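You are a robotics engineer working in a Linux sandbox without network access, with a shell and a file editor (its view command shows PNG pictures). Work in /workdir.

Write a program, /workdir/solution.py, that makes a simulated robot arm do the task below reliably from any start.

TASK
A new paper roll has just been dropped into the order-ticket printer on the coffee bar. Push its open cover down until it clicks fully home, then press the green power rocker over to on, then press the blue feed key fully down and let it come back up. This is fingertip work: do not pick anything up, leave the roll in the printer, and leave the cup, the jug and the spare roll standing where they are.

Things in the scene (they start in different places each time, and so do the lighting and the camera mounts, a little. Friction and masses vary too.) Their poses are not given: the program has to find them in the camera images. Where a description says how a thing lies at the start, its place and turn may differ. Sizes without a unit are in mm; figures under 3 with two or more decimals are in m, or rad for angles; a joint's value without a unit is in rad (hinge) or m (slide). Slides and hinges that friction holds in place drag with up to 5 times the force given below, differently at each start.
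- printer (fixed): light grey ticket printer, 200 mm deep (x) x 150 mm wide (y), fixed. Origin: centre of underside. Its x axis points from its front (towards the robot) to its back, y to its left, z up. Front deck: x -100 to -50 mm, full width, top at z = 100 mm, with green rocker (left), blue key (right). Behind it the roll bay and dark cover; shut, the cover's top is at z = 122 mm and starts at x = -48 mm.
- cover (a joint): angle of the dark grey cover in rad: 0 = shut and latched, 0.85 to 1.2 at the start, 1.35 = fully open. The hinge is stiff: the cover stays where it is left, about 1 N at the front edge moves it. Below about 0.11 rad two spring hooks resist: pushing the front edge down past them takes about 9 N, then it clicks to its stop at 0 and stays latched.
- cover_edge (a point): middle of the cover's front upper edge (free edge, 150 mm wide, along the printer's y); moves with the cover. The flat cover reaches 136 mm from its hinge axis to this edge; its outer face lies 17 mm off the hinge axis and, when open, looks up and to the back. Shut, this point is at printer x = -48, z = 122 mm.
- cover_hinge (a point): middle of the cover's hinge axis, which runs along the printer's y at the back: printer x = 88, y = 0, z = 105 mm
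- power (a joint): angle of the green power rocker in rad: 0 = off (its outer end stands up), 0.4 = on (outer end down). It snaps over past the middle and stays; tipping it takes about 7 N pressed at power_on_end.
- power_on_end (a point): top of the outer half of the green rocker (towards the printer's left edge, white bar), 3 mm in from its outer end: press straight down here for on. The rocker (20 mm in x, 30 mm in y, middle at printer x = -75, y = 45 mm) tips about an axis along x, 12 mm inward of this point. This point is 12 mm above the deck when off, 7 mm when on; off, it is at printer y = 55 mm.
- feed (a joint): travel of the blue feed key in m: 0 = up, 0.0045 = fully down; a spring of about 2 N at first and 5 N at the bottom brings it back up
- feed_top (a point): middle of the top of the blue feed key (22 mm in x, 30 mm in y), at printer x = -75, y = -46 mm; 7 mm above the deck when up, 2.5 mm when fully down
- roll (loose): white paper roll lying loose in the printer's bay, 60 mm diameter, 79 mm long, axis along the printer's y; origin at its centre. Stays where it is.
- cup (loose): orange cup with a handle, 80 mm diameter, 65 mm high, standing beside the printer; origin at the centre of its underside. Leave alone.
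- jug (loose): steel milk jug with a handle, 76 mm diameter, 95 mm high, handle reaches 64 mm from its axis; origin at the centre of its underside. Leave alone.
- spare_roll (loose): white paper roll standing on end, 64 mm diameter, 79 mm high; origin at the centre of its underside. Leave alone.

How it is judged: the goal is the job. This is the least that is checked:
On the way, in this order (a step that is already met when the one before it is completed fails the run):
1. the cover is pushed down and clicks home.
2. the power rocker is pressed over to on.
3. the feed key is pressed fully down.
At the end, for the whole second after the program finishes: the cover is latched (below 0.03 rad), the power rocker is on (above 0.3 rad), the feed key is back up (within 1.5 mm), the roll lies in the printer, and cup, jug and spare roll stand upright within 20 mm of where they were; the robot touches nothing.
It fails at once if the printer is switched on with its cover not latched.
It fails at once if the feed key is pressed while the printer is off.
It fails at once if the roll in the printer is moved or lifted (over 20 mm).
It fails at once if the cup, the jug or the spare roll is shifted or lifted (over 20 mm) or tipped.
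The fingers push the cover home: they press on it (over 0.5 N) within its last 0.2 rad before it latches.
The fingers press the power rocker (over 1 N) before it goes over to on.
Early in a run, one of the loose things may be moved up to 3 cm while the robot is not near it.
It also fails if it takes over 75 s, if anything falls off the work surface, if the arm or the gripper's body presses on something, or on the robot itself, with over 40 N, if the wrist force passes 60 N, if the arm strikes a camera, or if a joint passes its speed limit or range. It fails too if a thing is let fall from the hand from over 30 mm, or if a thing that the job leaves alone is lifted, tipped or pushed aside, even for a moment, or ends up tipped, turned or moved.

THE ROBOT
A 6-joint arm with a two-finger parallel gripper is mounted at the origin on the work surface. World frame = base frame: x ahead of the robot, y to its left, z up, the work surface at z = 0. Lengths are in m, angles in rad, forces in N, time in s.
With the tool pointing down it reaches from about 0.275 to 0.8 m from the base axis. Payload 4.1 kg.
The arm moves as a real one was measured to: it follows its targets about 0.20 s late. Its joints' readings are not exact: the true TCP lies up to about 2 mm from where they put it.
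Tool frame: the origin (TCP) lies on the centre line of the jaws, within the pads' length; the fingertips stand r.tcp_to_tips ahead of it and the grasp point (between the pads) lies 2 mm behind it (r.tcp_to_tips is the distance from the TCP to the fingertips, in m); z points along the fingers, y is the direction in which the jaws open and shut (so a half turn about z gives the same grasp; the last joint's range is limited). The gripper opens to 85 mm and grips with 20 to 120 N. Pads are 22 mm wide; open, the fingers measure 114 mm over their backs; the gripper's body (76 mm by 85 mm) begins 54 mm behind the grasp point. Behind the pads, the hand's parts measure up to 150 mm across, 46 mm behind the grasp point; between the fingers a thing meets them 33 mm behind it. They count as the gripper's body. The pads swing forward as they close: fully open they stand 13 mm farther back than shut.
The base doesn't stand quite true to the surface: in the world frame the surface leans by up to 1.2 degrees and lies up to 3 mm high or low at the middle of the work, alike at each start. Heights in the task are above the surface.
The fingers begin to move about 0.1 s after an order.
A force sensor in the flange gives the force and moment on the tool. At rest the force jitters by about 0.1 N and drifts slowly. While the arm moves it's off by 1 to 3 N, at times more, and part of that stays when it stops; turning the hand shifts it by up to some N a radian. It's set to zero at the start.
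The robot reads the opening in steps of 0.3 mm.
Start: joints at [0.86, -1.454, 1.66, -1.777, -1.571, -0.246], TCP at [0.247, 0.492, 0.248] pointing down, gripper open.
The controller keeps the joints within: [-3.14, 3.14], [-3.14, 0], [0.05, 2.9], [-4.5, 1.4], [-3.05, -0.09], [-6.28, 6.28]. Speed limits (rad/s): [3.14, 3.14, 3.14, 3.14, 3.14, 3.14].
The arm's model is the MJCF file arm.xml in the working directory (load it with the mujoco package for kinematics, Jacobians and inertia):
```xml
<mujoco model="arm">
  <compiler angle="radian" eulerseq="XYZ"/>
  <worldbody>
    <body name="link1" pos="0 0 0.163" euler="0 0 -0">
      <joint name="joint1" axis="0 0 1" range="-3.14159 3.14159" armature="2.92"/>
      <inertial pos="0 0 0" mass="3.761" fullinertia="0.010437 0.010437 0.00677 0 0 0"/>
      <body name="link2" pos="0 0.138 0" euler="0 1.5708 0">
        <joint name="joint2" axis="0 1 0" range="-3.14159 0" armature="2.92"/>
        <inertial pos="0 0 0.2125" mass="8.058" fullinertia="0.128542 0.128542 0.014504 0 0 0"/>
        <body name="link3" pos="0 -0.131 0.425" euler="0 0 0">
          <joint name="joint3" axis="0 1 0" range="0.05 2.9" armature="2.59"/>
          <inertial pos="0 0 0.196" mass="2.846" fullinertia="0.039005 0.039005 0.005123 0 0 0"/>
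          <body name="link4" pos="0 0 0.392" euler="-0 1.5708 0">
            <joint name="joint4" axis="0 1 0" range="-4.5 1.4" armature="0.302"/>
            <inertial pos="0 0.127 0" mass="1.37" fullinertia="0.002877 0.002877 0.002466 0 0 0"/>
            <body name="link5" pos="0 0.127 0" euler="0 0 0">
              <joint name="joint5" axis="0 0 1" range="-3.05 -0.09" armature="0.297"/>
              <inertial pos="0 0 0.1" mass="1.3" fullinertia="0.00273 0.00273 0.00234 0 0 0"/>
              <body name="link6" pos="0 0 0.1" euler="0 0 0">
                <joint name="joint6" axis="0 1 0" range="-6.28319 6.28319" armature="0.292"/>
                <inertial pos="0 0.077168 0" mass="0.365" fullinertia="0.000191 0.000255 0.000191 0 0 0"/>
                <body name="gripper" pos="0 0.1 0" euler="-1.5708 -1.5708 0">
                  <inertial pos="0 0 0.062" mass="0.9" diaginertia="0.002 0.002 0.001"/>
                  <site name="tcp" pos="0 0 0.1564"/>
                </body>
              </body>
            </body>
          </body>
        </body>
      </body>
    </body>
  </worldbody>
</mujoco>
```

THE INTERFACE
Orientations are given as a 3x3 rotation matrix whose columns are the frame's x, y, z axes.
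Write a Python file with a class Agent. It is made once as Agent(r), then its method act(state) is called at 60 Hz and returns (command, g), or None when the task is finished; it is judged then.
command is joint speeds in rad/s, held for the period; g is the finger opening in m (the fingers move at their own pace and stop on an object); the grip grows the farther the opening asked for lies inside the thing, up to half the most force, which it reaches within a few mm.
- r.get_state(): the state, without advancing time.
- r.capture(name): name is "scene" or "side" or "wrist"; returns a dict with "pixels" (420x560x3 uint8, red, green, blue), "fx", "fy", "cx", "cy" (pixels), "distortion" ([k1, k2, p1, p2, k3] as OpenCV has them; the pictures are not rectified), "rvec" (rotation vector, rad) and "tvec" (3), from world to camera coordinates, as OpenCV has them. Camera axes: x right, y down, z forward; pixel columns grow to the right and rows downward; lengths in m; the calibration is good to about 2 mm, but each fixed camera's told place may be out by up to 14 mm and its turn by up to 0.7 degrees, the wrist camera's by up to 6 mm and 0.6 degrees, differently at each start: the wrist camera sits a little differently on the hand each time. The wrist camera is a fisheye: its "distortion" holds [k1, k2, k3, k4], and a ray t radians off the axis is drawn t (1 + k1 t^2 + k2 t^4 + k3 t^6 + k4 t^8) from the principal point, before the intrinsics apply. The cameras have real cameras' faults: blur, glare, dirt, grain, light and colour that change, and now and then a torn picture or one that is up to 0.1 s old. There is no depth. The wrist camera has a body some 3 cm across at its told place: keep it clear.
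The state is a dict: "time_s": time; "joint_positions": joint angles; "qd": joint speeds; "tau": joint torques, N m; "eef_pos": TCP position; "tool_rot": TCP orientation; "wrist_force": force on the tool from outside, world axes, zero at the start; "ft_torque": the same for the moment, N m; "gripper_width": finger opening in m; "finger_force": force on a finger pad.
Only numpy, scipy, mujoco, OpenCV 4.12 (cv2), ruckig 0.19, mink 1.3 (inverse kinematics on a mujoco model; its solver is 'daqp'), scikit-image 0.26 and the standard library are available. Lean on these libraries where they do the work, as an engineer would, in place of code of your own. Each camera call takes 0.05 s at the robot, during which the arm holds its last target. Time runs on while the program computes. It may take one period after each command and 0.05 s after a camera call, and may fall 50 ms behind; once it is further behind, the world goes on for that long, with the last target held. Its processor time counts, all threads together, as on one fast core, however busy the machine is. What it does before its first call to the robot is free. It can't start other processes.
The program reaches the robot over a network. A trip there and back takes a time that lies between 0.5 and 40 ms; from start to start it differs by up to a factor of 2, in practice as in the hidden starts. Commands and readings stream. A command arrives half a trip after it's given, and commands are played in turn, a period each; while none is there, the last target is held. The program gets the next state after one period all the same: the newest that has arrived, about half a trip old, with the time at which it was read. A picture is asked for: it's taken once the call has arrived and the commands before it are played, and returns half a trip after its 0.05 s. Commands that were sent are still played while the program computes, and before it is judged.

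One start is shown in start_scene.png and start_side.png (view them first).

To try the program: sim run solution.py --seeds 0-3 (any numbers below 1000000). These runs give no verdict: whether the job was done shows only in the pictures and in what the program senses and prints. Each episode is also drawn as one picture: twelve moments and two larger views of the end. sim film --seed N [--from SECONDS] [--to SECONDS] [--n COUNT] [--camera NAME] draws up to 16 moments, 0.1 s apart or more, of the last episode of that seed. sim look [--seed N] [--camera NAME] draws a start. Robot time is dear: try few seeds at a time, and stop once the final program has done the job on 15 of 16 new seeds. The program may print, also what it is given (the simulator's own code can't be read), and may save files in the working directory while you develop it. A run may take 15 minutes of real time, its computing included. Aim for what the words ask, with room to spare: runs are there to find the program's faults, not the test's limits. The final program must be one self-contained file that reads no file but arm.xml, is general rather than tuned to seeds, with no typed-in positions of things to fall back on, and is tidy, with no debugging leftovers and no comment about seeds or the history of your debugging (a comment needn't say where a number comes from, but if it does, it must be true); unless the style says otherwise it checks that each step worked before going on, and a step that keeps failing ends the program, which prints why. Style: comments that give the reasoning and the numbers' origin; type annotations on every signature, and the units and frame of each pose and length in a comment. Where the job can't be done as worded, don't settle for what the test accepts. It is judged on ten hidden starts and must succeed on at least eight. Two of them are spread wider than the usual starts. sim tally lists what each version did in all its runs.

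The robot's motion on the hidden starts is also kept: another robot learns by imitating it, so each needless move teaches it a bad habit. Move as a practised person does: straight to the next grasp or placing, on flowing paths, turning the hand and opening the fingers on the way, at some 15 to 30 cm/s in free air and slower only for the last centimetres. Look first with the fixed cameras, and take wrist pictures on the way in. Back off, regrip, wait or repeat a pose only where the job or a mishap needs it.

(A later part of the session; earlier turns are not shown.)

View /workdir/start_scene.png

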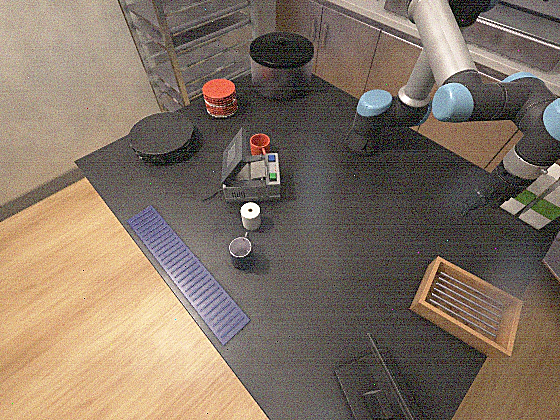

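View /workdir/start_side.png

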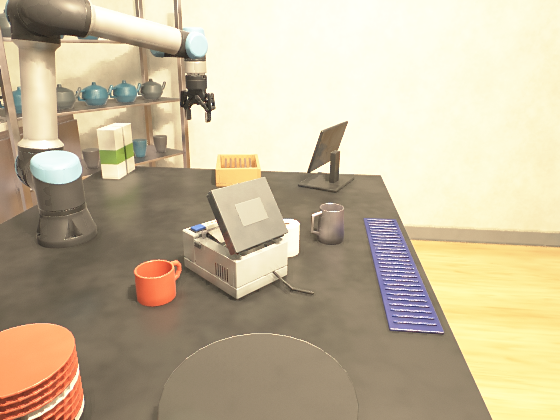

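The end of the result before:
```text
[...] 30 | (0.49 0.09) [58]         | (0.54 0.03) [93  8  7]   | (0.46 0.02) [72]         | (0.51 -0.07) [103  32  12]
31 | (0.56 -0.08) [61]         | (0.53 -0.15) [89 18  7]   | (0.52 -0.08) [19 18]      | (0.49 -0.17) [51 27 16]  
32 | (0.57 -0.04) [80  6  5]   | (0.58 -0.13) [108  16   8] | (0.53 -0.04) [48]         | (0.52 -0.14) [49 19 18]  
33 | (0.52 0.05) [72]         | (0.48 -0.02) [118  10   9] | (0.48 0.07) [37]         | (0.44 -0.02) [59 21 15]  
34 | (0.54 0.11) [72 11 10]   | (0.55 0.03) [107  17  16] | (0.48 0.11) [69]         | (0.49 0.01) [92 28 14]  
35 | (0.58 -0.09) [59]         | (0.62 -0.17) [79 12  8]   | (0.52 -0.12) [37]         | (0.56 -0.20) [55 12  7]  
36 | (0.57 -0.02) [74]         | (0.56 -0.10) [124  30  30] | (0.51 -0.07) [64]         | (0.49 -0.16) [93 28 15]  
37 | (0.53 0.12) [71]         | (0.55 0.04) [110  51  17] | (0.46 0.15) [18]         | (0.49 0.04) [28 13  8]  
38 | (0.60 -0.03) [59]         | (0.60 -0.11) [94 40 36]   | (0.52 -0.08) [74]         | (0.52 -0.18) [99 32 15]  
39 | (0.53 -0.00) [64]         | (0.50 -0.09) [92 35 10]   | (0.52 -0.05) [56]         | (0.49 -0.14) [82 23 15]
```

```bash
cd /workdir; cat > dev/fly.py <<'E'
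import cv2,numpy as np,pickle,time,mujoco
from scipy.spatial.transform import Rotation as Ro
def tints(px,sig):
    im=cv2.GaussianBlur(px.astype(np.float32),(0,0),sig)
    med=np.median(im[140:340:4,140:420:4].reshape(-1,3),axis=0)
    im*=med.mean()/med
    r,g,b=cv2.split(im)
    return np.maximum(np.minimum(g-r,g-b),0),np.maximum(np.minimum(b-r,1.5*(b-g)),0)
def peaks(t,k=15):
    t=cv2.morphologyEx(t,cv2.MORPH_TOPHAT,np.ones((k,k),np.uint8))
    v,u=np.nonzero((t==cv2.dilate(t,np.ones((11,11),np.uint8)))&(t>5))
    return np.c_[u,v].astype(float),t[v,u]
def plane(c,uv,z):
    K=np.array([[c['fx'],0,c['cx']],[0,c['fy'],c['cy']],[0,0,1]])
    n=cv2.undistortPoints(uv.reshape(-1,1,2),K,c['distortion']).reshape(-1,2)
    R=cv2.Rodrigues(c['rvec'])[0];o=-R.T@c['tvec'];r=np.c_[n,np.ones(len(n))]@R
    return o+r*((z-o[2])/r[:,2])[:,None]
class Agent:
    def __init__(s,r):
        s.r=r;s.m=mujoco.MjModel.from_xml_path('arm.xml');s.d=mujoco.MjData(s.m);s.gen=None;s.log=[];s.pics=[];s.g=.085
    def act(s,st):
        s.st=st
        if s.gen is None: s.q=st['joint_positions'].copy();s.gen=s.run()
        c=next(s.gen,None)
        s.log.append((st,s.q.copy(),s.p.copy()))
        if c is None: pickle.dump((s.log,s.pics),open('data/f_%d.pkl'%(time.time()*1000),'wb'))
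        return c
    def cap(s,n,tag):
        c=s.r.capture(n);s.pics.append((n,tag,c,s.st,s.r.get_state()));return c
    def go(s,p):
        s.p=p;q=s.q.copy();c,n=np.cos(p[3]),np.sin(p[3]);R=np.array([[c,n,0],[n,-c,0],[0,0,-1]])
        for _ in range(2):
            s.d.qpos[:]=q;mujoco.mj_kinematics(s.m,s.d);mujoco.mj_comPos(s.m,s.d);J=np.zeros((6,6));mujoco.mj_jacSite(s.m,s.d,J[:3],J[3:],0)
            q+=np.linalg.solve(J,np.r_[p[:3]+[0,0,.017]-s.d.site_xpos[0],Ro.from_matrix(R@s.d.site_xmat[0].reshape(3,3).T).as_rotvec()])
        v=(q-s.q)*60;s.q=q;return v,s.g
    def move(s,p,T,every=0):
        p0=s.p.copy();n=int(T*60)
        for i in range(1,n+1):
            u=i/n;yield s.go(p0+(p-p0)*u**3*(10-15*u+6*u*u))
            if every and i%every==0 and u>.4: s.cap('wrist','move')
    def run(s):
        st=s.st;s.p=np.r_[st['eef_pos']-[0,0,.017],np.arctan2(st['tool_rot'][1,0],st['tool_rot'][0,0])]
        c=s.cap('scene','0');s.cap('side','0');s.cap('wrist','open');K=[]
        for t in tints(c['pixels'],1.5):
            uv,w=peaks(t);P=plane(c,uv,.107);ok=(P[:,0]>.2)&(P[:,0]<.75)&(abs(P[:,1])<.4);K.append(P[ok][w[ok].argmax()])
        d=K[0]-K[1];yaw=np.arctan2(-d[0],d[1]);R=Ro.from_euler('z',yaw).as_matrix();o=(K[0]+K[1])/2-R@[-.075,0,.107]
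        print(K,o,yaw)
        W=lambda x,y,z,a=0:np.r_[o+R@[x,y,z],yaw+a]
        s.g=0
        yield from s.move(W(-.05,.2,.28),1.5)
        yield from s.move(W(.09,.03,.275),1.3,10)
        yield from s.move(s.p,.5);s.cap('wrist','still')
        for x,y,z,a in((-.1,0,.275,0),(-.1,0,.275,1.5),(-.1,0,.275,-1.5),(-.1,.05,.275,0),(-.11,.055,.17,0)):
            yield from s.move(W(x,y,z,a),1.0+.4*abs(yaw+a-s.p[3]));yield from s.move(s.p,.45);s.cap('wrist','still')
E
sim run dev/fly.py --seeds 0-2; ls data pics
```

```text
seed 0: ran (14.94 s)
  peaks (forces smoothed over 0.04 s; joint_speed as a share of its limit): {'wrist_N': 1.46, 'joint_speed': 0.79}
  printed:
    [array([0.49985922, 0.0214865 , 0.107     ]), array([ 0.45521346, -0.05547052,  0.107     ])] [ 5.42409771e-01 -5.46276023e-02 -1.38777878e-17] -0.5256876500130151
seed 1: ran (14.92 s)
  peaks (forces smoothed over 0.04 s; joint_speed as a share of its limit): {'wrist_N': 1.14, 'joint_speed': 0.79}
  printed:
    [array([0.47335133, 0.04453969, 0.107     ]), array([ 0.52945394, -0.02945599,  0.107     ])] [ 5.61166939e-01  5.28544046e-02 -1.38777878e-17] 0.648720623989869
seed 2: ran (14.93 s)
  peaks (forces smoothed over 0.04 s; joint_speed as a share of its limit): {'wrist_N': 1.14, 'joint_speed': 0.79}
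  printed:
    [array([0.46938242, 0.10695532, 0.107     ]), array([0.45519842, 0.02528429, 0.107     ])] [0.5361843  0.05328649 0.        ] -0.17195711832466976
seed 0 drawn, picture: /workdir/pics/film_5_0.png
seed 1 drawn, picture: /workdir/pics/film_5_1.png
seed 2 drawn, picture: /workdir/pics/film_5_2.png
3 run
data:
f_1799219895515.pkl
f_1799219895518.pkl
f_1799219895547.pkl
g_1799219630010.pkl
g_1799219630052.pkl
look
m.png
m2.png
m_scene.png
m_side.png

pics:
film_5_0.png
film_5_1.png
film_5_2.png
look_1.png
look_2.png
look_3.png
look_4.png
look_5.png
look_6.png
look_7.png
```

```bash
cd /workdir; cat > dev/show.py <<'E'
import cv2,numpy as np,pickle,glob
for k,f in enumerate(sorted(glob.glob('data/f_*'))):
    log,pics=pickle.load(open(f,'rb'))
    I=[c['pixels'][...,::-1] for n,t,c,a,b in pics if n=='wrist']
    while len(I)%4: I.append(I[0]*0)
    cv2.imwrite('data/w%d.png'%k,np.vstack([np.hstack(I[i:i+4]) for i in range(0,len(I),4)]))
    t=np.array([l[0]['time_s'] for l in log]);P=np.array([l[0]['eef_pos'] for l in log]);C=np.array([l[2][:3] for l in log])+[0,0,.017]
    print('end err',(P-C)[-1], 'dt',np.unique(np.round(np.diff(t),3)))
    for n,tag,c,a,b in pics:
        if n=='wrist':
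            R=cv2.Rodrigues(c['rvec'])[0];p=-R.T@c['tvec']
            print(tag,round(a['time_s'],3),round(b['time_s'],3),np.round(a['tool_rot'].T@(p-a['eef_pos']),4),np.round(b['tool_rot'].T@(p-b['eef_pos']),4),b['gripper_width'],b['wrist_force'].round(2))
    if k==0:
        for i in range(0,110,4): print(round(t[i],3),C[i].round(4),P[i].round(4),log[i][0]['wrist_force'].round(2),round(log[i][0]['gripper_width'],4))
E
python dev/show.py
```

View /workdir/data/w0.png

View /workdir/data/w1.png

View /workdir/data/w2.png

```text
end err [ 1.97469118e-05 -9.22148530e-06  1.16307360e-04] dt [0.017 0.067 0.075 0.175]
open 0.0 0.158 [ 0.0816  0.0037 -0.126 ] [ 0.0816  0.0037 -0.126 ] 0.08524999999999999 [ 0.02  0.14 -0.07]
move 2.325 2.375 [ 0.0816  0.0037 -0.126 ] [ 0.0729 -0.0067 -0.1262] 0.0 [-2.48 -0.06  1.05]
move 2.542 2.592 [ 0.0816  0.0037 -0.126 ] [ 0.0734 -0.0062 -0.1261] 0.0 [-2.31  0.41  0.05]
move 2.758 2.817 [ 0.0816  0.0037 -0.126 ] [ 0.0741 -0.0055 -0.1262] 0.0 [-2.47 -1.37  1.06]
move 2.983 3.033 [ 0.0816  0.0037 -0.1259] [ 0.0781 -0.0006 -0.1261] 0.0 [-1.48 -0.94 -0.04]
still 3.667 3.717 [ 0.0816  0.0037 -0.126 ] [ 0.0816  0.0037 -0.1259] 0.0 [-2.68 -0.68 -0.07]
still 5.167 5.217 [ 0.0816  0.0037 -0.1259] [ 0.0817  0.0037 -0.1259] 0.0 [-2.08 -0.54  0.34]
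still 7.267 7.325 [ 0.0816  0.0037 -0.126 ] [ 0.0816  0.0037 -0.126 ] 0.0 [2.89 5.64 0.05]
still 9.975 10.025 [ 0.0816  0.0037 -0.126 ] [ 0.0816  0.0037 -0.126 ] 0.0 [-9.26  3.63  0.1 ]
still 12.075 12.125 [ 0.0816  0.0037 -0.126 ] [ 0.0816  0.0037 -0.1259] 0.0 [-1.9  -1.59 -0.19]
still 13.575 13.625 [ 0.0816  0.0037 -0.126 ] [ 0.0816  0.0037 -0.126 ] 0.0 [-1.78 -0.71  0.52]
0.0 [0.2465 0.4916 0.2483] [0.2465 0.4916 0.2483] [0. 0. 0.] 0.0852
0.225 [0.2468 0.4912 0.2484] [0.2465 0.4916 0.2483] [-0.07 -0.1  -0.16] 0.0852
0.292 [0.2478 0.489  0.2487] [0.2466 0.4916 0.2483] [ 0.02  0.06 -0.1 ] 0.0818
0.358 [0.2502 0.4842 0.2495] [0.2467 0.4912 0.2483] [ 0.03  0.43 -0.09] 0.0733
0.425 [0.2542 0.4762 0.2507] [0.2474 0.4899 0.2486] [-0.37  1.05  0.16] 0.0638
0.492 [0.2599 0.4648 0.2525] [0.2488 0.4868 0.2489] [-0.51  1.2   0.12] 0.0542
0.558 [0.2673 0.4499 0.2549] [0.2516 0.4815 0.2498] [0.1  1.79 0.57] 0.044
0.625 [0.2763 0.4317 0.2577] [0.2558 0.4733 0.2512] [-0.76  1.97 -0.34] 0.0334
0.692 [0.2868 0.4106 0.261 ] [0.2616 0.462  0.253 ] [-0.83  1.46 -1.34] 0.0228
0.758 [0.2984 0.3874 0.2647] [0.2691 0.4475 0.2554] [-0.73  1.82 -1.9 ] 0.0123
0.825 [0.3107 0.3625 0.2686] [0.2782 0.4301 0.2582] [-1.21  0.83 -0.61] 0.002
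0.892 [0.3235 0.3368 0.2726] [0.2886 0.41   0.2615] [-1.04  0.26 -0.02] 0.0
0.958 [0.3363 0.3112 0.2767] [0.3001 0.3878 0.2651] [ 0.26  0.08 -1.19] 0.0
1.025 [0.3486 0.2863 0.2806] [0.3122 0.3641 0.2689] [-1.8  -0.17 -0.02] 0.0
1.092 [0.3602 0.263  0.2843] [0.3247 0.3396 0.2727] [-2.65  0.52  0.07] 0.0
1.158 [0.3707 0.242  0.2876] [0.337  0.3151 0.2765] [-2.58 -1.42 -1.64] 0.0
1.225 [0.3797 0.2238 0.2904] [0.3489 0.2912 0.2803] [-2.36 -0.59  0.2 ] 0.0
1.292 [0.3871 0.2089 0.2928] [0.3599 0.2688 0.2837] [-1.65 -1.21  1.54] 0.0
1.358 [0.3928 0.1974 0.2946] [0.3697 0.2483 0.2868] [-0.92 -1.09  0.68] 0.0
1.425 [0.3968 0.1894 0.2958] [0.3783 0.2304 0.2896] [ 0.34 -0.49 -0.64] 0.0
1.492 [0.3992 0.1847 0.2966] [0.3853 0.2155 0.2919] [-1.9  -1.09  0.47] 0.0
1.558 [0.4002 0.1825 0.2969] [0.3907 0.2038 0.2937] [-2.16 -1.24  0.24] 0.0
1.625 [0.4005 0.182  0.297 ] [0.3947 0.1952 0.295 ] [-2.36 -0.81 -0.34] 0.0
1.692 [0.4006 0.182  0.297 ] [0.3972 0.1894 0.2959] [-2.26 -1.46 -0.09] 0.0
1.758 [0.4018 0.1817 0.297 ] [0.3988 0.186  0.2964] [-2.86 -1.3   0.01] 0.0
1.825 [0.4053 0.1809 0.2969] [0.3997 0.1841 0.2967] [-2.82 -0.56  0.26] 0.0
1.892 [0.4117 0.1794 0.2967] [0.401  0.1829 0.2969] [-2.95 -0.8   0.35] 0.0
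1.958 [0.4212 0.1771 0.2965] [0.4033 0.1819 0.2968] [-3.02 -0.69  0.05] 0.0
end err [2.20386196e-05 1.07556170e-05 1.21699598e-04] dt [0.017 0.067 0.075 0.175]
open 0.0 0.158 [ 0.0816  0.0037 -0.126 ] [ 0.0816  0.0037 -0.1259] 0.08524999999999999 [-0.12  0.09 -0.15]
move 2.325 2.383 [ 0.0816  0.0037 -0.1259] [ 0.0714 -0.0085 -0.1263] 0.0 [  6.28 -11.32  -0.79]
move 2.55 2.6 [ 0.0816  0.0037 -0.1259] [ 0.0736 -0.0059 -0.1262] 0.0 [  6.38 -11.25  -0.31]
move 2.767 2.817 [ 0.0816  0.0037 -0.126 ] [ 0.0751 -0.0042 -0.1262] 0.0 [  7.12 -10.5   -0.07]
move 2.983 3.042 [ 0.0822  0.0045 -0.126 ] [ 0.0781 -0.0006 -0.1261] 0.0 [  6.93 -10.77   0.57]
still 3.675 3.725 [ 0.0816  0.0037 -0.1259] [ 0.0816  0.0037 -0.126 ] 0.0 [  6.18 -10.39  -0.16]
still 5.175 5.233 [ 0.0816  0.0037 -0.126 ] [ 0.0817  0.0037 -0.126 ] 0.0 [  6.94 -11.08   0.12]
still 7.283 7.333 [ 0.0816  0.0037 -0.126 ] [ 0.0816  0.0037 -0.1259] 0.0 [ 1.11 -0.06 -0.28]
still 9.983 10.042 [ 0.0816  0.0037 -0.126 ] [ 0.0816  0.0037 -0.1259] 0.0 [ -3.24 -17.81   0.25]
still 12.092 12.142 [ 0.0816  0.0037 -0.1259] [ 0.0816  0.0037 -0.1259] 0.0 [  7.05 -11.    -0.43]
still 13.592 13.642 [ 0.0816  0.0037 -0.126 ] [ 0.0816  0.0037 -0.126 ] 0.0 [  6.44 -10.84   0.03]
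end err [ 2.97124248e-05 -2.09232108e-05  1.39703035e-04] dt [0.017 0.067 0.075 0.175]
open 0.0 0.158 [ 0.0816  0.0037 -0.126 ] [ 0.0816  0.0037 -0.126 ] 0.08524999999999999 [-0.17  0.12  0.06]
move 2.325 2.375 [ 0.0816  0.0037 -0.126 ] [ 0.0729 -0.0067 -0.1262] 0.0 [-3.3  -0.81  0.05]
move 2.542 2.6 [ 0.0816  0.0037 -0.126 ] [ 0.072  -0.0078 -0.1262] 0.0 [-1.8  -1.5   0.51]
move 2.767 2.817 [ 0.0816  0.0037 -0.126 ] [ 0.0753 -0.004  -0.1262] 0.0 [-3.48 -1.92 -1.02]
move 2.983 3.033 [ 0.0816  0.0037 -0.126 ] [ 0.078  -0.0007 -0.126 ] 0.0 [-1.89 -1.84  0.42]
still 3.667 3.725 [ 0.0816  0.0037 -0.1259] [ 0.0816  0.0037 -0.1259] 0.0 [-2.19 -1.24  0.47]
still 5.175 5.225 [ 0.0816  0.0037 -0.126 ] [ 0.0817  0.0037 -0.126 ] 0.0 [-2.07 -1.27 -0.14]
still 7.275 7.325 [ 0.0816  0.0037 -0.126 ] [ 0.0816  0.0037 -0.126 ] 0.0 [0.16 0.28 0.2 ]
still 9.975 10.033 [ 0.0816  0.0037 -0.126 ] [ 0.0816  0.0037 -0.126 ] 0.0 [-3.89  1.09  0.32]
still 12.083 12.133 [ 0.0816  0.0037 -0.1259] [ 0.0816  0.0037 -0.1259] 0.0 [-1.98 -1.63  0.02]
still 13.583 13.633 [ 0.0816  0.0037 -0.1259] [ 0.0816  0.0037 -0.126 ] 0.0 [-2.09 -1.53  0.42]
```

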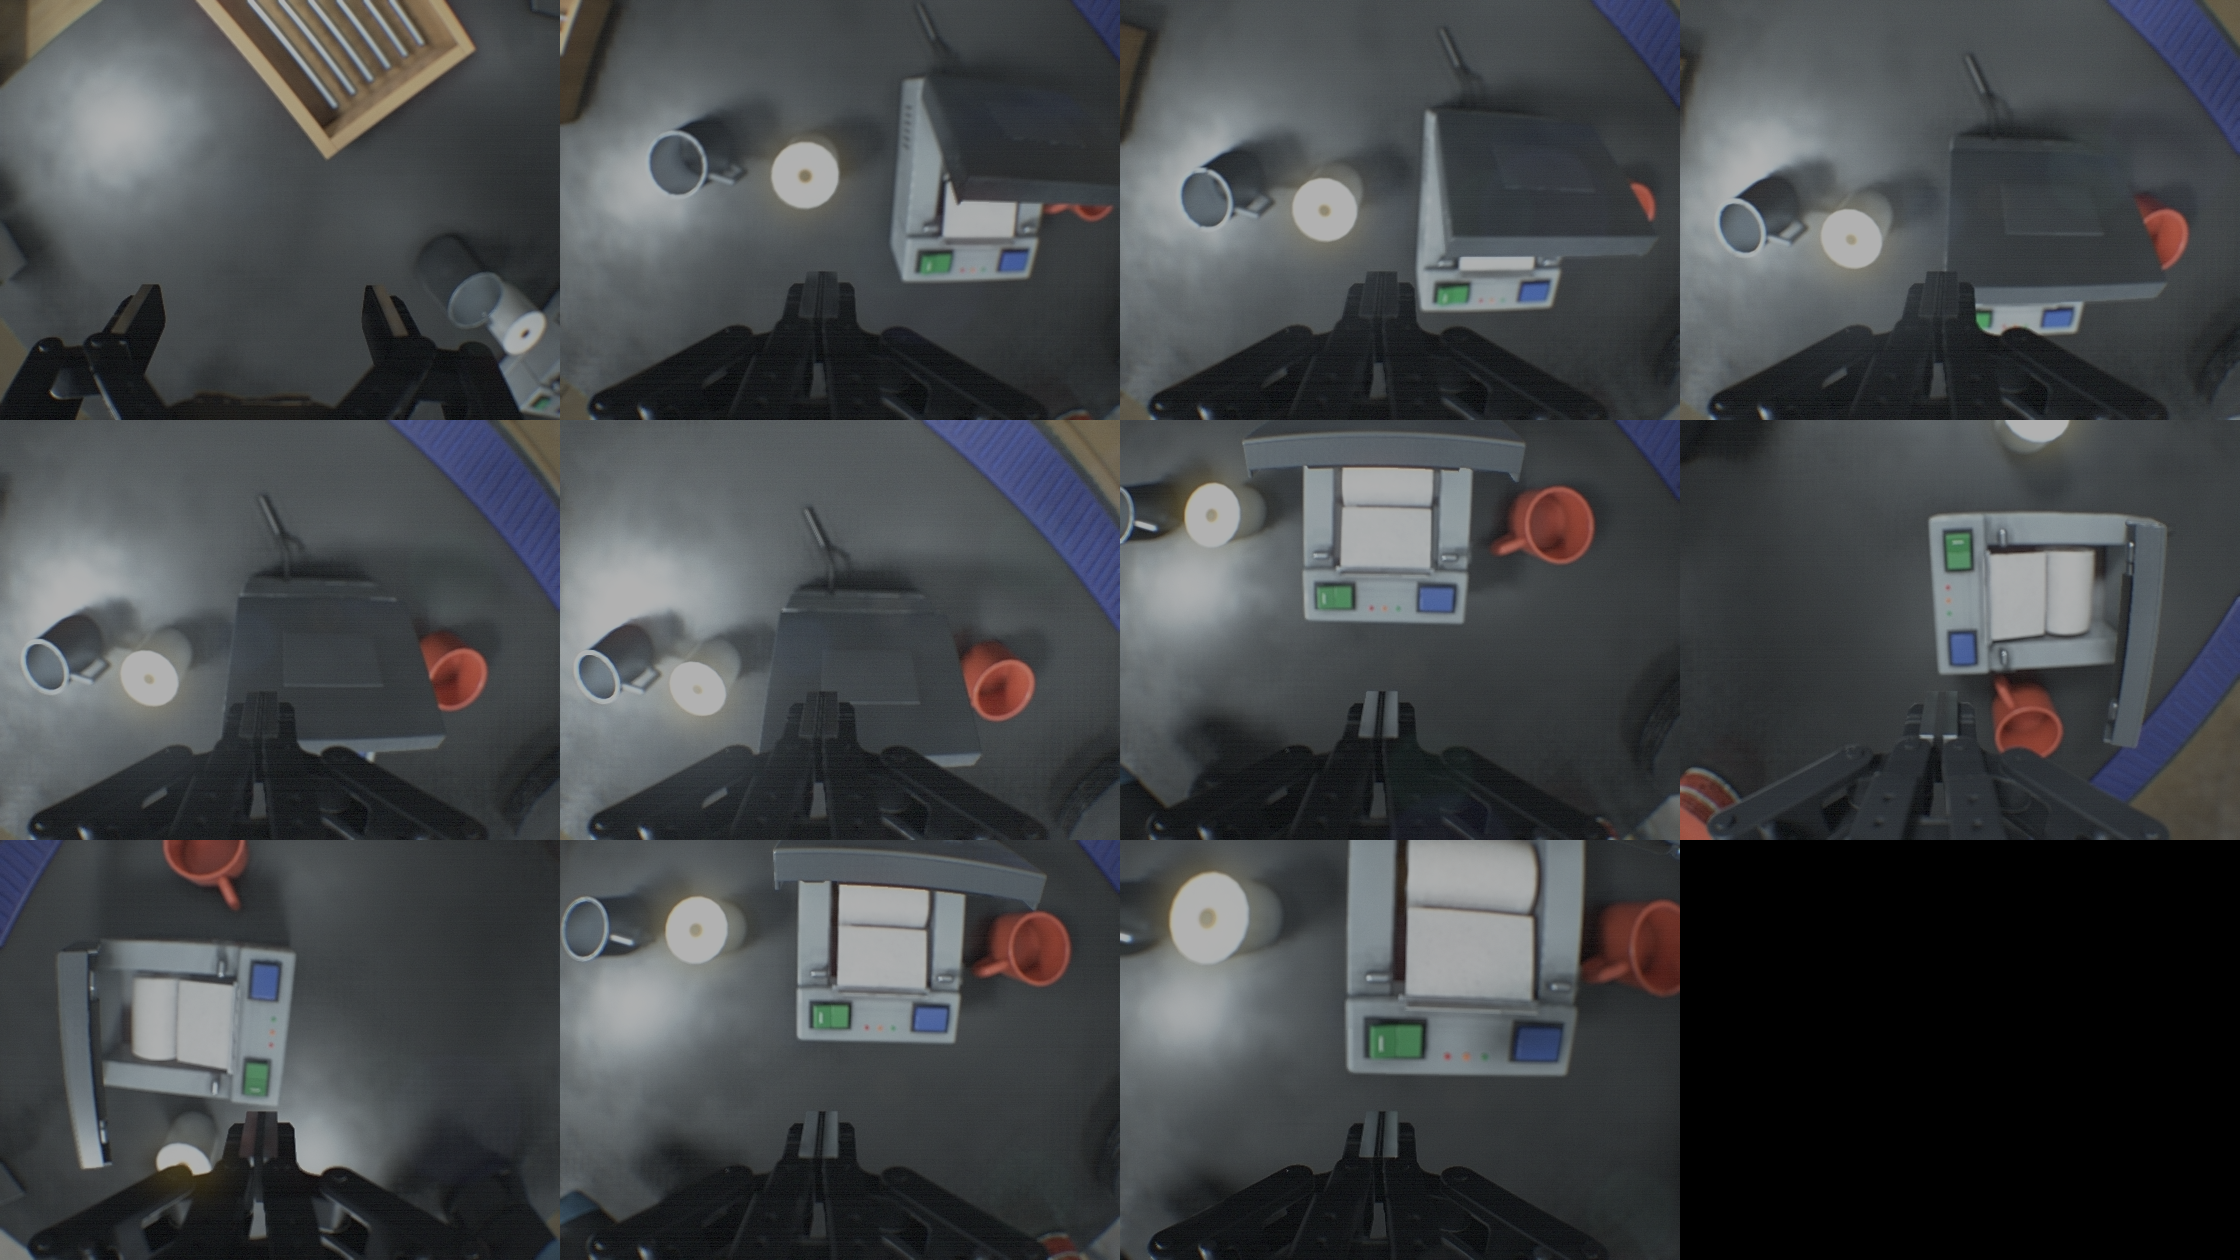

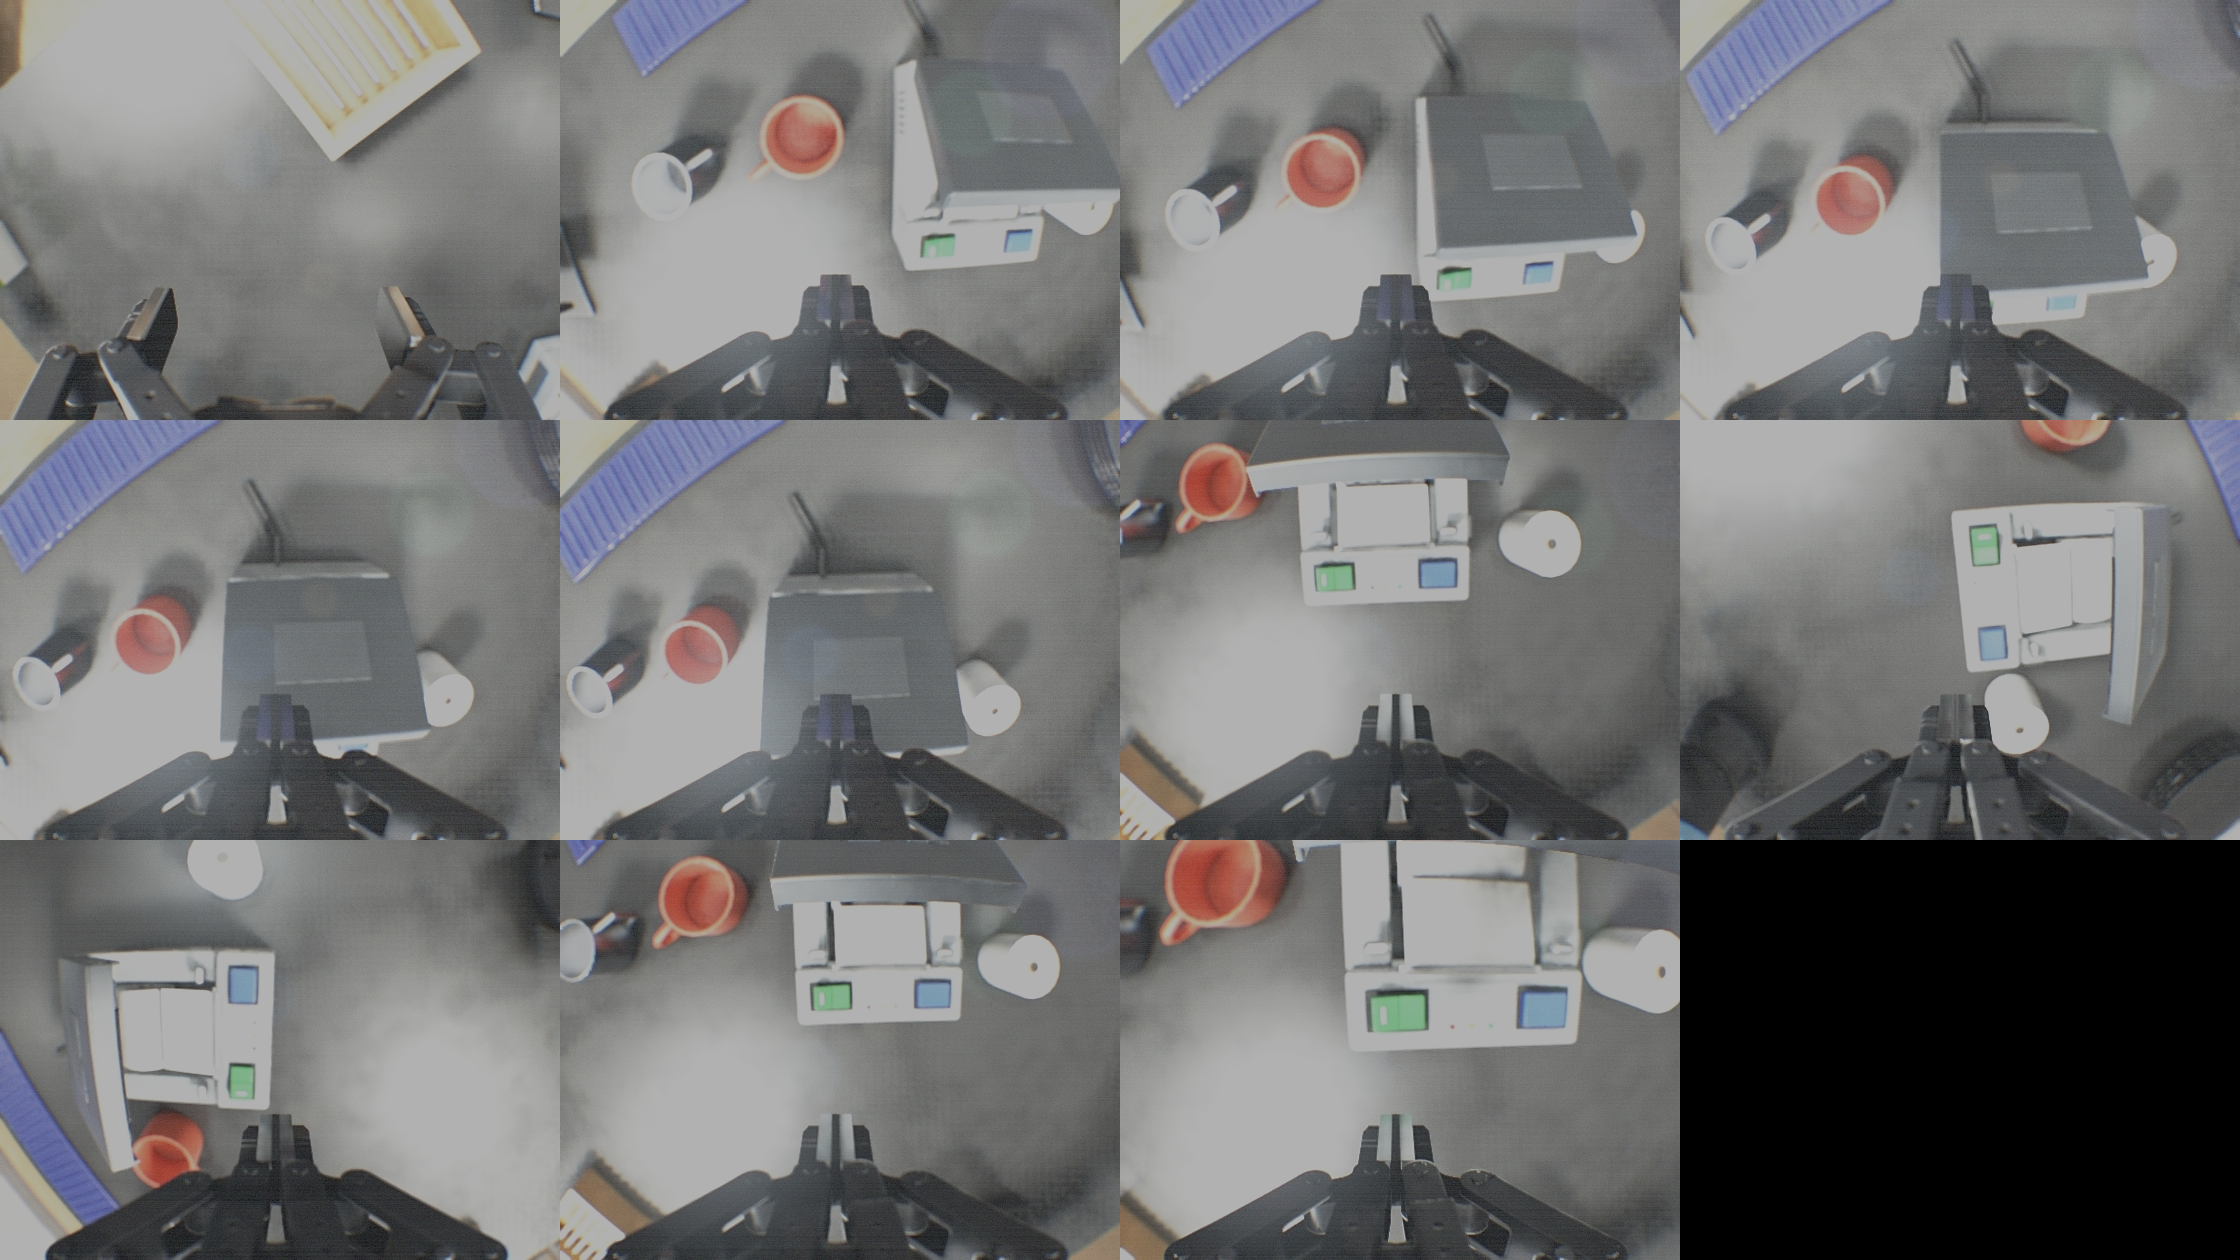

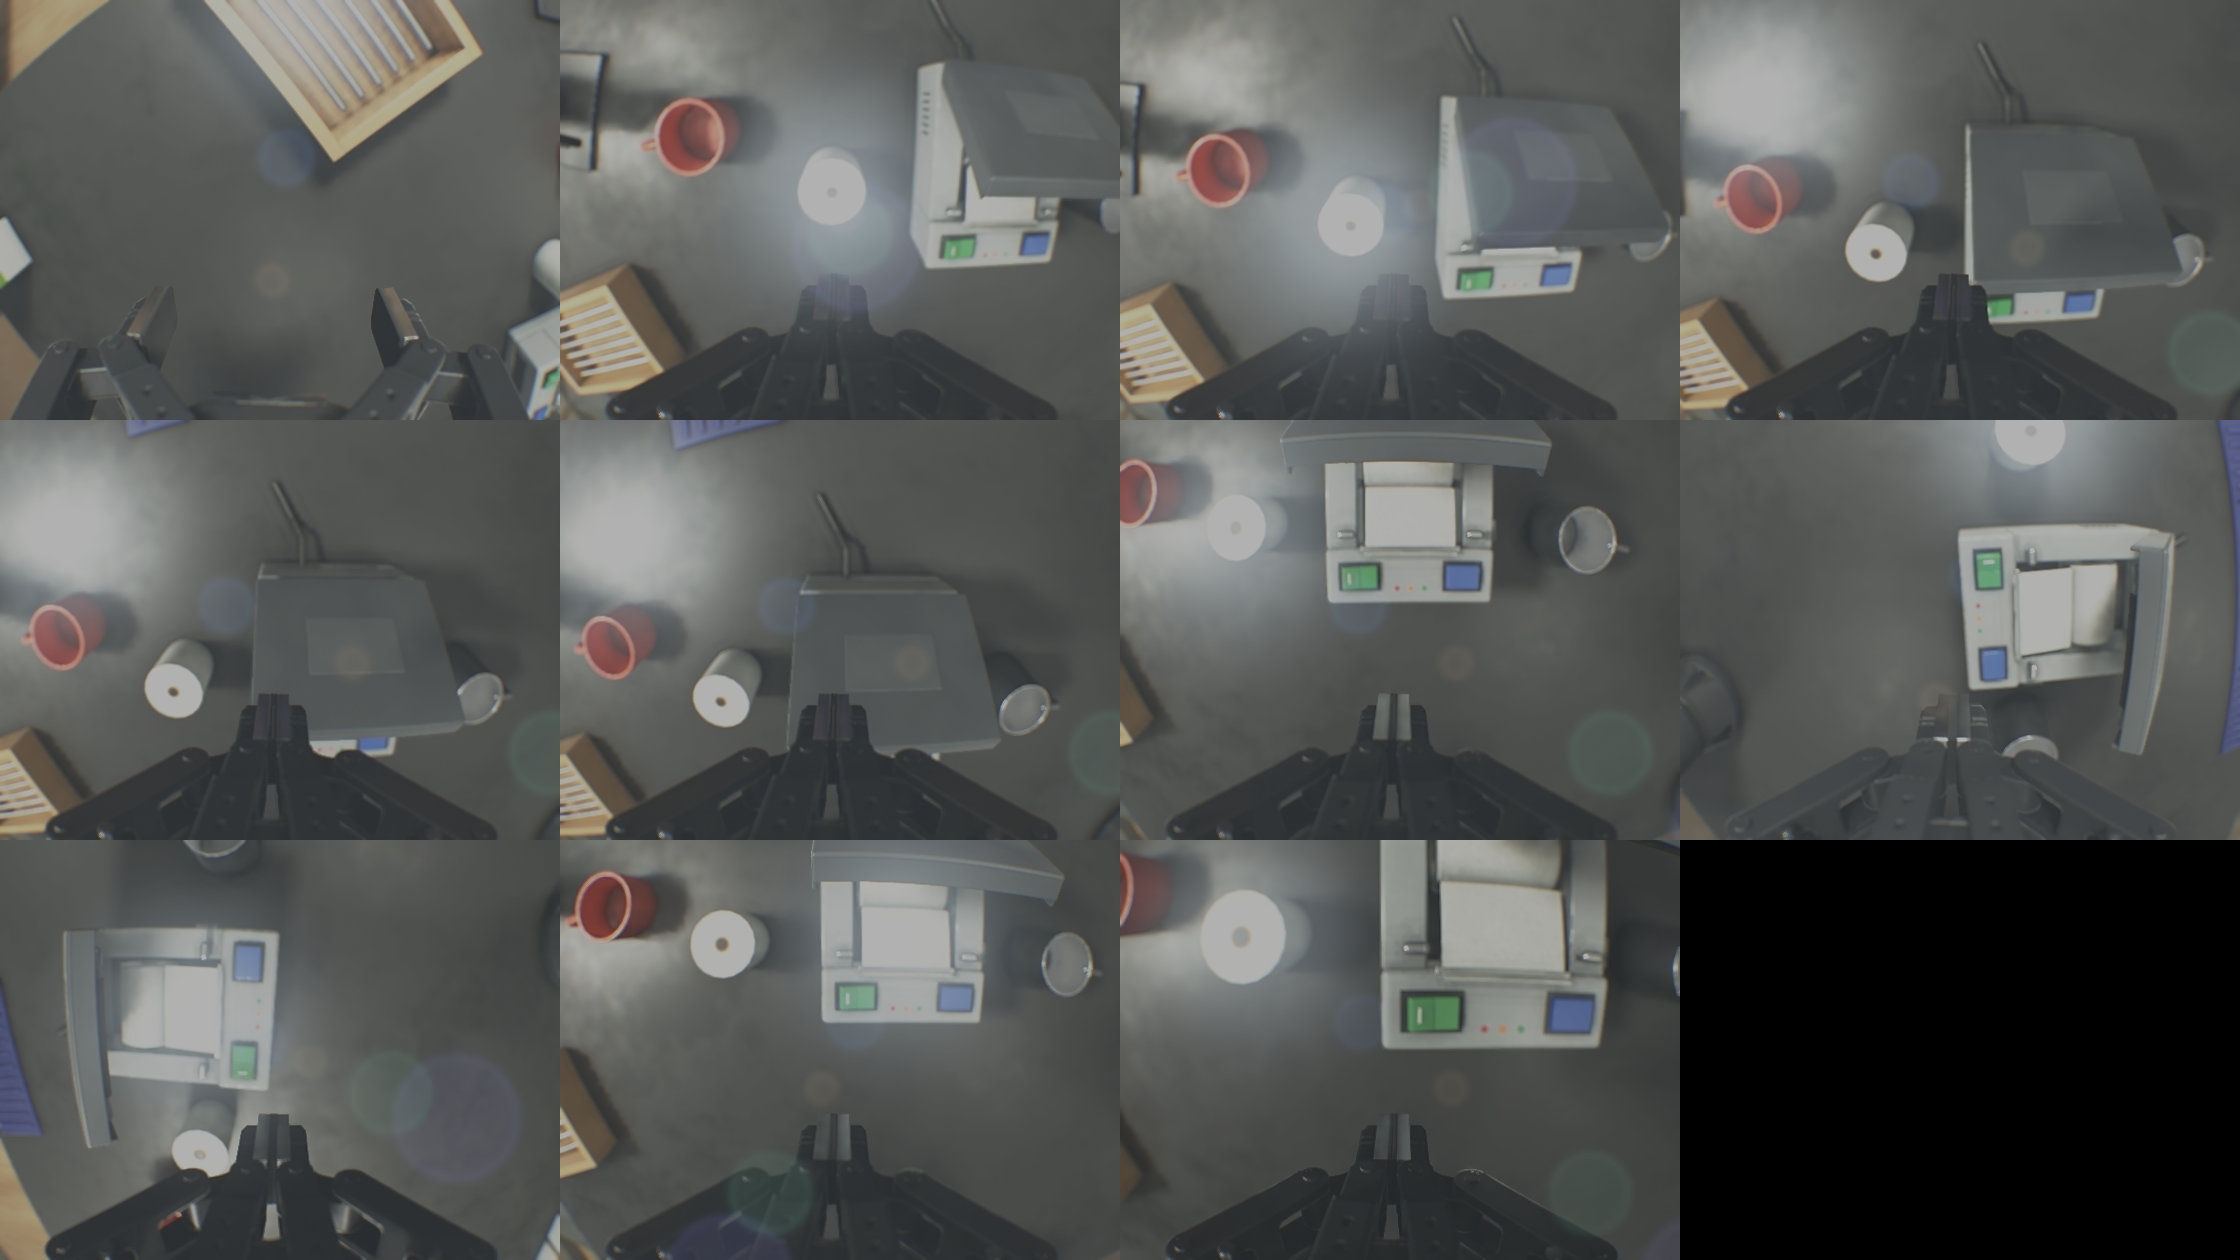

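```bash
cd /workdir; cat > dev/ba.py <<'E'
import cv2,numpy as np,pickle,glob
from scipy.optimize import least_squares
from scipy.spatial.transform import Rotation as Ro
from fly import tints,plane,peaks
np.set_printoptions(precision=2,suppress=True,linewidth=160)
def proj(c,P,m):
    R=cv2.Rodrigues(c['rvec'])[0];X=(P@R.T+c['tvec']-m[:3])@Ro.from_rotvec(m[3:]).as_matrix()
    K=np.array([[c['fx'],0,c['cx']],[0,c['fy'],c['cy']],[0,0,1]])
    return cv2.fisheye.projectPoints(X.reshape(-1,1,3),np.zeros(3),np.zeros(3),K,c['distortion'])[0].reshape(-1,2)
KEY=np.array([[-.075,.045,.107],[-.075,-.046,.1055]])
def world(p): return KEY@Ro.from_euler('z',p[3]).as_matrix().T+p[:3]
def blobs(c,uv):
    out=[]
    for t,(u,v) in zip(tints(c['pixels'],1.2),uv):
        t=cv2.morphologyEx(t,cv2.MORPH_TOPHAT,np.ones((71,71),np.uint8))
        u0,v0=max(int(u)-55,0),max(int(v)-55,0);w=t[v0:v0+110,u0:u0+110]
        n,L,S,_=cv2.connectedComponentsWithStats((w>.45*w.max()).astype(np.uint8));k=1+S[1:,4].argmax()
        h=cv2.convexHull(np.argwhere(L==k)[:,::-1].astype(np.int32));M=cv2.moments(h)
        out.append([u0+M['m10']/max(M['m00'],1),v0+M['m01']/max(M['m00'],1)])
    return np.array(out)
if __name__=='__main__':
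  for f,p0 in zip(sorted(glob.glob('data/f_*')),([.5424,-.0546,0,-.5257],[.561,.053,0,.649],[.536,.053,0,-.172])):
    log,pics=pickle.load(open(f,'rb'));W=[x for x in pics if x[0]=='wrist'];z=np.zeros(6)
    S=[x[2] for x in W[6:]];O=[blobs(c,proj(c,world(np.array(p0)),z)) for c in S]
    r=least_squares(lambda x:np.r_[np.ravel([proj(c,world(x[:4]),x[4:])-o for c,o in zip(S,O)])/.7,x[4:7]/.004,x[7:]/.006],np.r_[p0,z],x_scale=.01)
    x=r.x;print('pose',x[:4]*1e3,'mount',x[4:]*1e3,'res',r.fun[:-6].std()*.7)
    for _,_,c,a,b in W[1:3]:
        o=blobs(c,proj(c,world(x[:4]),x[4:]));print('  moving',(o-proj(c,world(x[:4]),x[4:])).ravel())
    _,_,c,a,b=W[-1];T=np.array([[.011,-.007,.017],[.011,0,.017],[.011,.007,.017]])@b['tool_rot'].T+b['eef_pos']
    print('  tips',proj(c,T,x[4:]).ravel(),proj(c,T,z).ravel())
    cv2.imwrite('data/tip_%s.png'%f[-7:-4],cv2.resize(c['pixels'][255:335,230:310,::-1],None,fx=7,fy=7,interpolation=cv2.INTER_NEAREST))
    for n,_,c,a,b in pics[:2]:
        print('  ',n,[ (plane(c,peaks(t)[0],.107)[np.linalg.norm(plane(c,peaks(t)[0],.107)-k,axis=1).argmin()]-k)*1e3 for t,k in zip(tints(c['pixels'],1.5),world(x[:4]))])
    from scipy import signal
    L=log[240:];t=np.array([l[0]['time_s'] for l in L]);Q=np.array([l[0]['joint_positions'] for l in L]);C=np.array([l[1] for l in L])
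    tt=np.arange(t[0],t[-1],.002)
    for j in (0,1,2,5):
        def res(k):
            u=np.interp(tt-k[0],t,C[:,j])-C[0,j];y=u
            for T in k[1:]: a=np.exp(-.002/max(T,1e-4));y=signal.lfilter([1-a],[1,-a],y)
            return np.interp(t,tt,y)+C[0,j]-Q[:,j]
        r=least_squares(res,[.05,.1,.03]);print('   j',j,r.x*1e3,r.fun.std()*1e3)
E
python dev/ba.py; python -c "
import cv2,glob,numpy as np
cv2.imwrite('data/m.png',np.hstack([cv2.imread(f) for f in sorted(glob.glob('data/tip_*'))]))"
```

View /workdir/data/m.png

```text
pose [552.4   15.57  12.89 289.47] mount [  32.29  -63.89  -21.65 -192.86  -84.7  -129.09] res 21.520298276680613
  moving [  4.85   1.77  17.78 -30.23]
  moving [  6.46  12.71  20.69 -18.65]
  tips [214.75 288.7  227.1  290.87 239.61 293.01] [254.56 257.82 270.67 257.89 286.81 257.89]
   scene [array([  5.68,   7.25, -12.89]), array([ 35.81,  20.47, -11.39])]
   side [array([  0.05, -27.07, -12.89]), array([ 27.23, -21.06, -11.39])]
   j 0 [188.01  54.99   0.66] 9.75495863175283
   j 1 [194.    45.88  -0.34] 10.857016242424246
   j 2 [211.13 -13.96 -19.06] 11.684509434679246
   j 5 [ 94.81 115.93 -21.11] 10.046078451580456
pose [570.47 -19.9  -59.83 -87.03] mount [  39.89   63.79   21.69  212.89 -113.82   42.76] res 20.266623500111255
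  moving [ 2.92  1.18  7.34 34.28]
  moving [-0.63 -0.46  3.69 31.24]
  tips [192.44 183.62 208.58 182.38 225.19 181.16] [254.56 257.84 270.67 257.91 286.81 257.91]
   scene [array([ 0.2 , -9.96, 59.83]), array([-36.54,   3.73,  61.33])]
   side [array([ -1.11, -35.63,  59.83]), array([-18.72, -23.02,  61.33])]
   j 0 [100.   110.69   0.46] 0.6527007360952605
   j 1 [192.    52.36   0.04] 13.816976031212631
   j 2 [156.01  62.84  -2.44] 14.453682135629814
   j 5 [ 53.36 102.44  55.57] 0.660670769749477
pose [ 538.99   41.86   -5.53 -166.24] mount [-2.32 -6.19 -2.1  -0.48  0.55 -2.53] res 0.39756883966839596
  moving [ 0.46  1.82 -0.2   0.86]
  moving [ 0.02  2.02 -0.68  1.12]
  tips [259.83 270.85 275.69 270.94 291.56 270.96] [254.52 257.85 270.63 257.92 286.78 257.92]
   scene [array([-3.09,  8.3 ,  5.53]), array([-2.22, 16.38,  7.03])]
   side [array([8.41, 3.33, 5.53]), array([ 9.26, -7.46,  7.03])]
   j 0 [112.   100.09   0.38] 1.4421960917373695
   j 1 [192.    57.99 -41.12] 14.419201018397354
   j 2 [156.    62.78  -3.34] 14.694799051763281
   j 5 [ 54.   103.13  54.25] 1.4526493566886443
```

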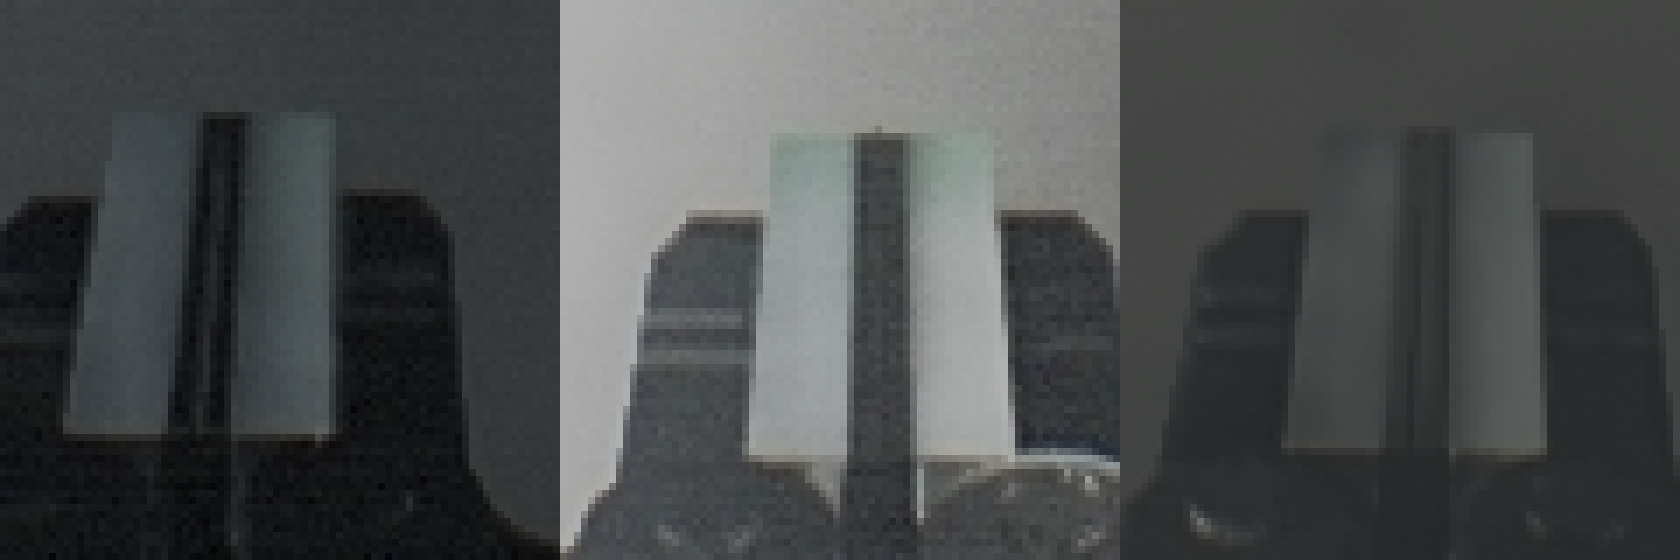

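```bash
cd /workdir; sed -i 's/(\[.5424,-.0546,0,-.5257\],\[.561,.053,0,.649\],/([.561,.053,0,.649],[.5424,-.0546,0,-.5257],/; s/L=log\[240:\]/L=log[205:]/' dev/ba.py; python dev/ba.py; python - <<'E'
import pickle,glob,numpy as np
log,pics=pickle.load(open(sorted(glob.glob('data/f_*'))[1],'rb'))
for l in log[206:290:3]: print(round(l[0]['time_s'],3),l[1][1:3].round(4),l[0]['joint_positions'][1:3].round(4))
E
```

```text
pose [546.55  45.82  -4.32 622.21] mount [ 2.5  -4.01 -1.36  0.98  4.62  1.74] res 0.1874728653146974
  moving [ 0.25  0.68 -0.35  0.48]
  moving [-0.26  1.32 -0.51  0.74]
  tips [247.58 266.79 263.48 266.87 279.45 266.87] [254.56 257.82 270.67 257.89 286.81 257.89]
   scene [array([13.97,  5.87,  4.32]), array([17.03,  5.82,  5.82])]
   side [array([  8.34, -28.45,   4.32]), array([  8.46, -35.71,   5.82])]
   j 0 [ 98.   112.92   1.19] 0.4685859493635544
   j 1 [100.62 110.97  -0.08] 0.7933242713267673
   j 2 [ 98.5  113.14  -0.1 ] 1.0362142044138454
   j 5 [ 54.81 103.97  52.61] 0.4838480348301744
pose [ 552.57  -47.07   -5.3  -491.67] mount [-3.59 -4.81 -1.63  0.37  8.56  0.96] res 0.3322401110202577
  moving [ 0.71 -1.49 -2.41 -3.75]
  moving [ 2.31 -1.27 -2.15 -3.67]
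  tips [259.97 268.35 275.9  268.37 291.82 268.31] [254.56 257.84 270.67 257.91 286.81 257.91]
   scene [array([-7.84, -6.52,  5.3 ]), array([-9.53, -3.26,  6.8 ])]
   side [array([ -9.15, -32.19,   5.3 ]), array([  8.29, -30.01,   6.8 ])]
   j 0 [ 63.38 102.61  45.2 ] 0.05280459253906068
   j 1 [100.89 110.64   0.08] 0.936228042511887
   j 2 [ 98.78 112.96   0.05] 1.2442330799642825
   j 5 [ 53.22 102.28  55.87] 0.04315175988098389
pose [ 538.99   41.86   -5.53 -166.24] mount [-2.32 -6.19 -2.1  -0.48  0.55 -2.53] res 0.39756883966839596
  moving [ 0.46  1.82 -0.2   0.86]
  moving [ 0.02  2.02 -0.68  1.12]
  tips [259.83 270.85 275.69 270.94 291.56 270.96] [254.52 257.85 270.63 257.92 286.78 257.92]
   scene [array([-3.09,  8.3 ,  5.53]), array([-2.22, 16.38,  7.03])]
   side [array([8.41, 3.33, 5.53]), array([ 9.26, -7.46,  7.03])]
   j 0 [ 59.   105.    47.85] 0.06565041673990601
   j 1 [100.75 110.75 -30.71] 0.9565371058833422
   j 2 [ 98.75 112.95   0.07] 1.2547294257652921
   j 5 [ 53.3  102.36  55.71] 0.06983931687095557
3.858 [-1.2629  1.3129] [-1.2507  1.2967]
3.908 [-1.2773  1.332 ] [-1.2517  1.2981]
3.958 [-1.2982  1.3592] [-1.2547  1.3023]
4.008 [-1.3253  1.3939] [-1.2609  1.3106]
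4.058 [-1.3579  1.4345] [-1.2714  1.3245]
4.108 [-1.3948  1.4792] [-1.2868  1.3446]
4.158 [-1.4347  1.5259] [-1.3075  1.3711]
4.208 [-1.4762  1.5725] [-1.3332  1.4033]
4.258 [-1.5175  1.6172] [-1.3637  1.4403]
4.308 [-1.5573  1.6583] [-1.3978  1.4807]
4.358 [-1.5939  1.6948] [-1.4344  1.5228]
4.408 [-1.6261  1.7256] [-1.4725  1.5651]
4.458 [-1.6528  1.7503] [-1.5105  1.606 ]
4.508 [-1.6733  1.7688] [-1.5471  1.6441]
4.558 [-1.6875  1.7812] [-1.581   1.6784]
4.608 [-1.6956  1.7883] [-1.6111  1.7079]
4.658 [-1.699   1.7912] [-1.6364  1.7323]
4.708 [-1.6995  1.7917] [-1.6566  1.7513]
4.758 [-1.6995  1.7917] [-1.6716  1.7652]
4.808 [-1.6995  1.7917] [-1.6818  1.7748]
4.858 [-1.6995  1.7917] [-1.6885  1.781 ]
4.908 [-1.6995  1.7917] [-1.6927  1.7851]
4.958 [-1.6995  1.7917] [-1.6954  1.7875]
5.008 [-1.6995  1.7917] [-1.697   1.7891]
5.058 [-1.6995  1.7917] [-1.698   1.7901]
5.108 [-1.6995  1.7917] [-1.6986  1.7907]
5.158 [-1.6995  1.7917] [-1.6988  1.7911]
5.267 [-1.6995  1.7917] [-1.6993  1.7914]
```

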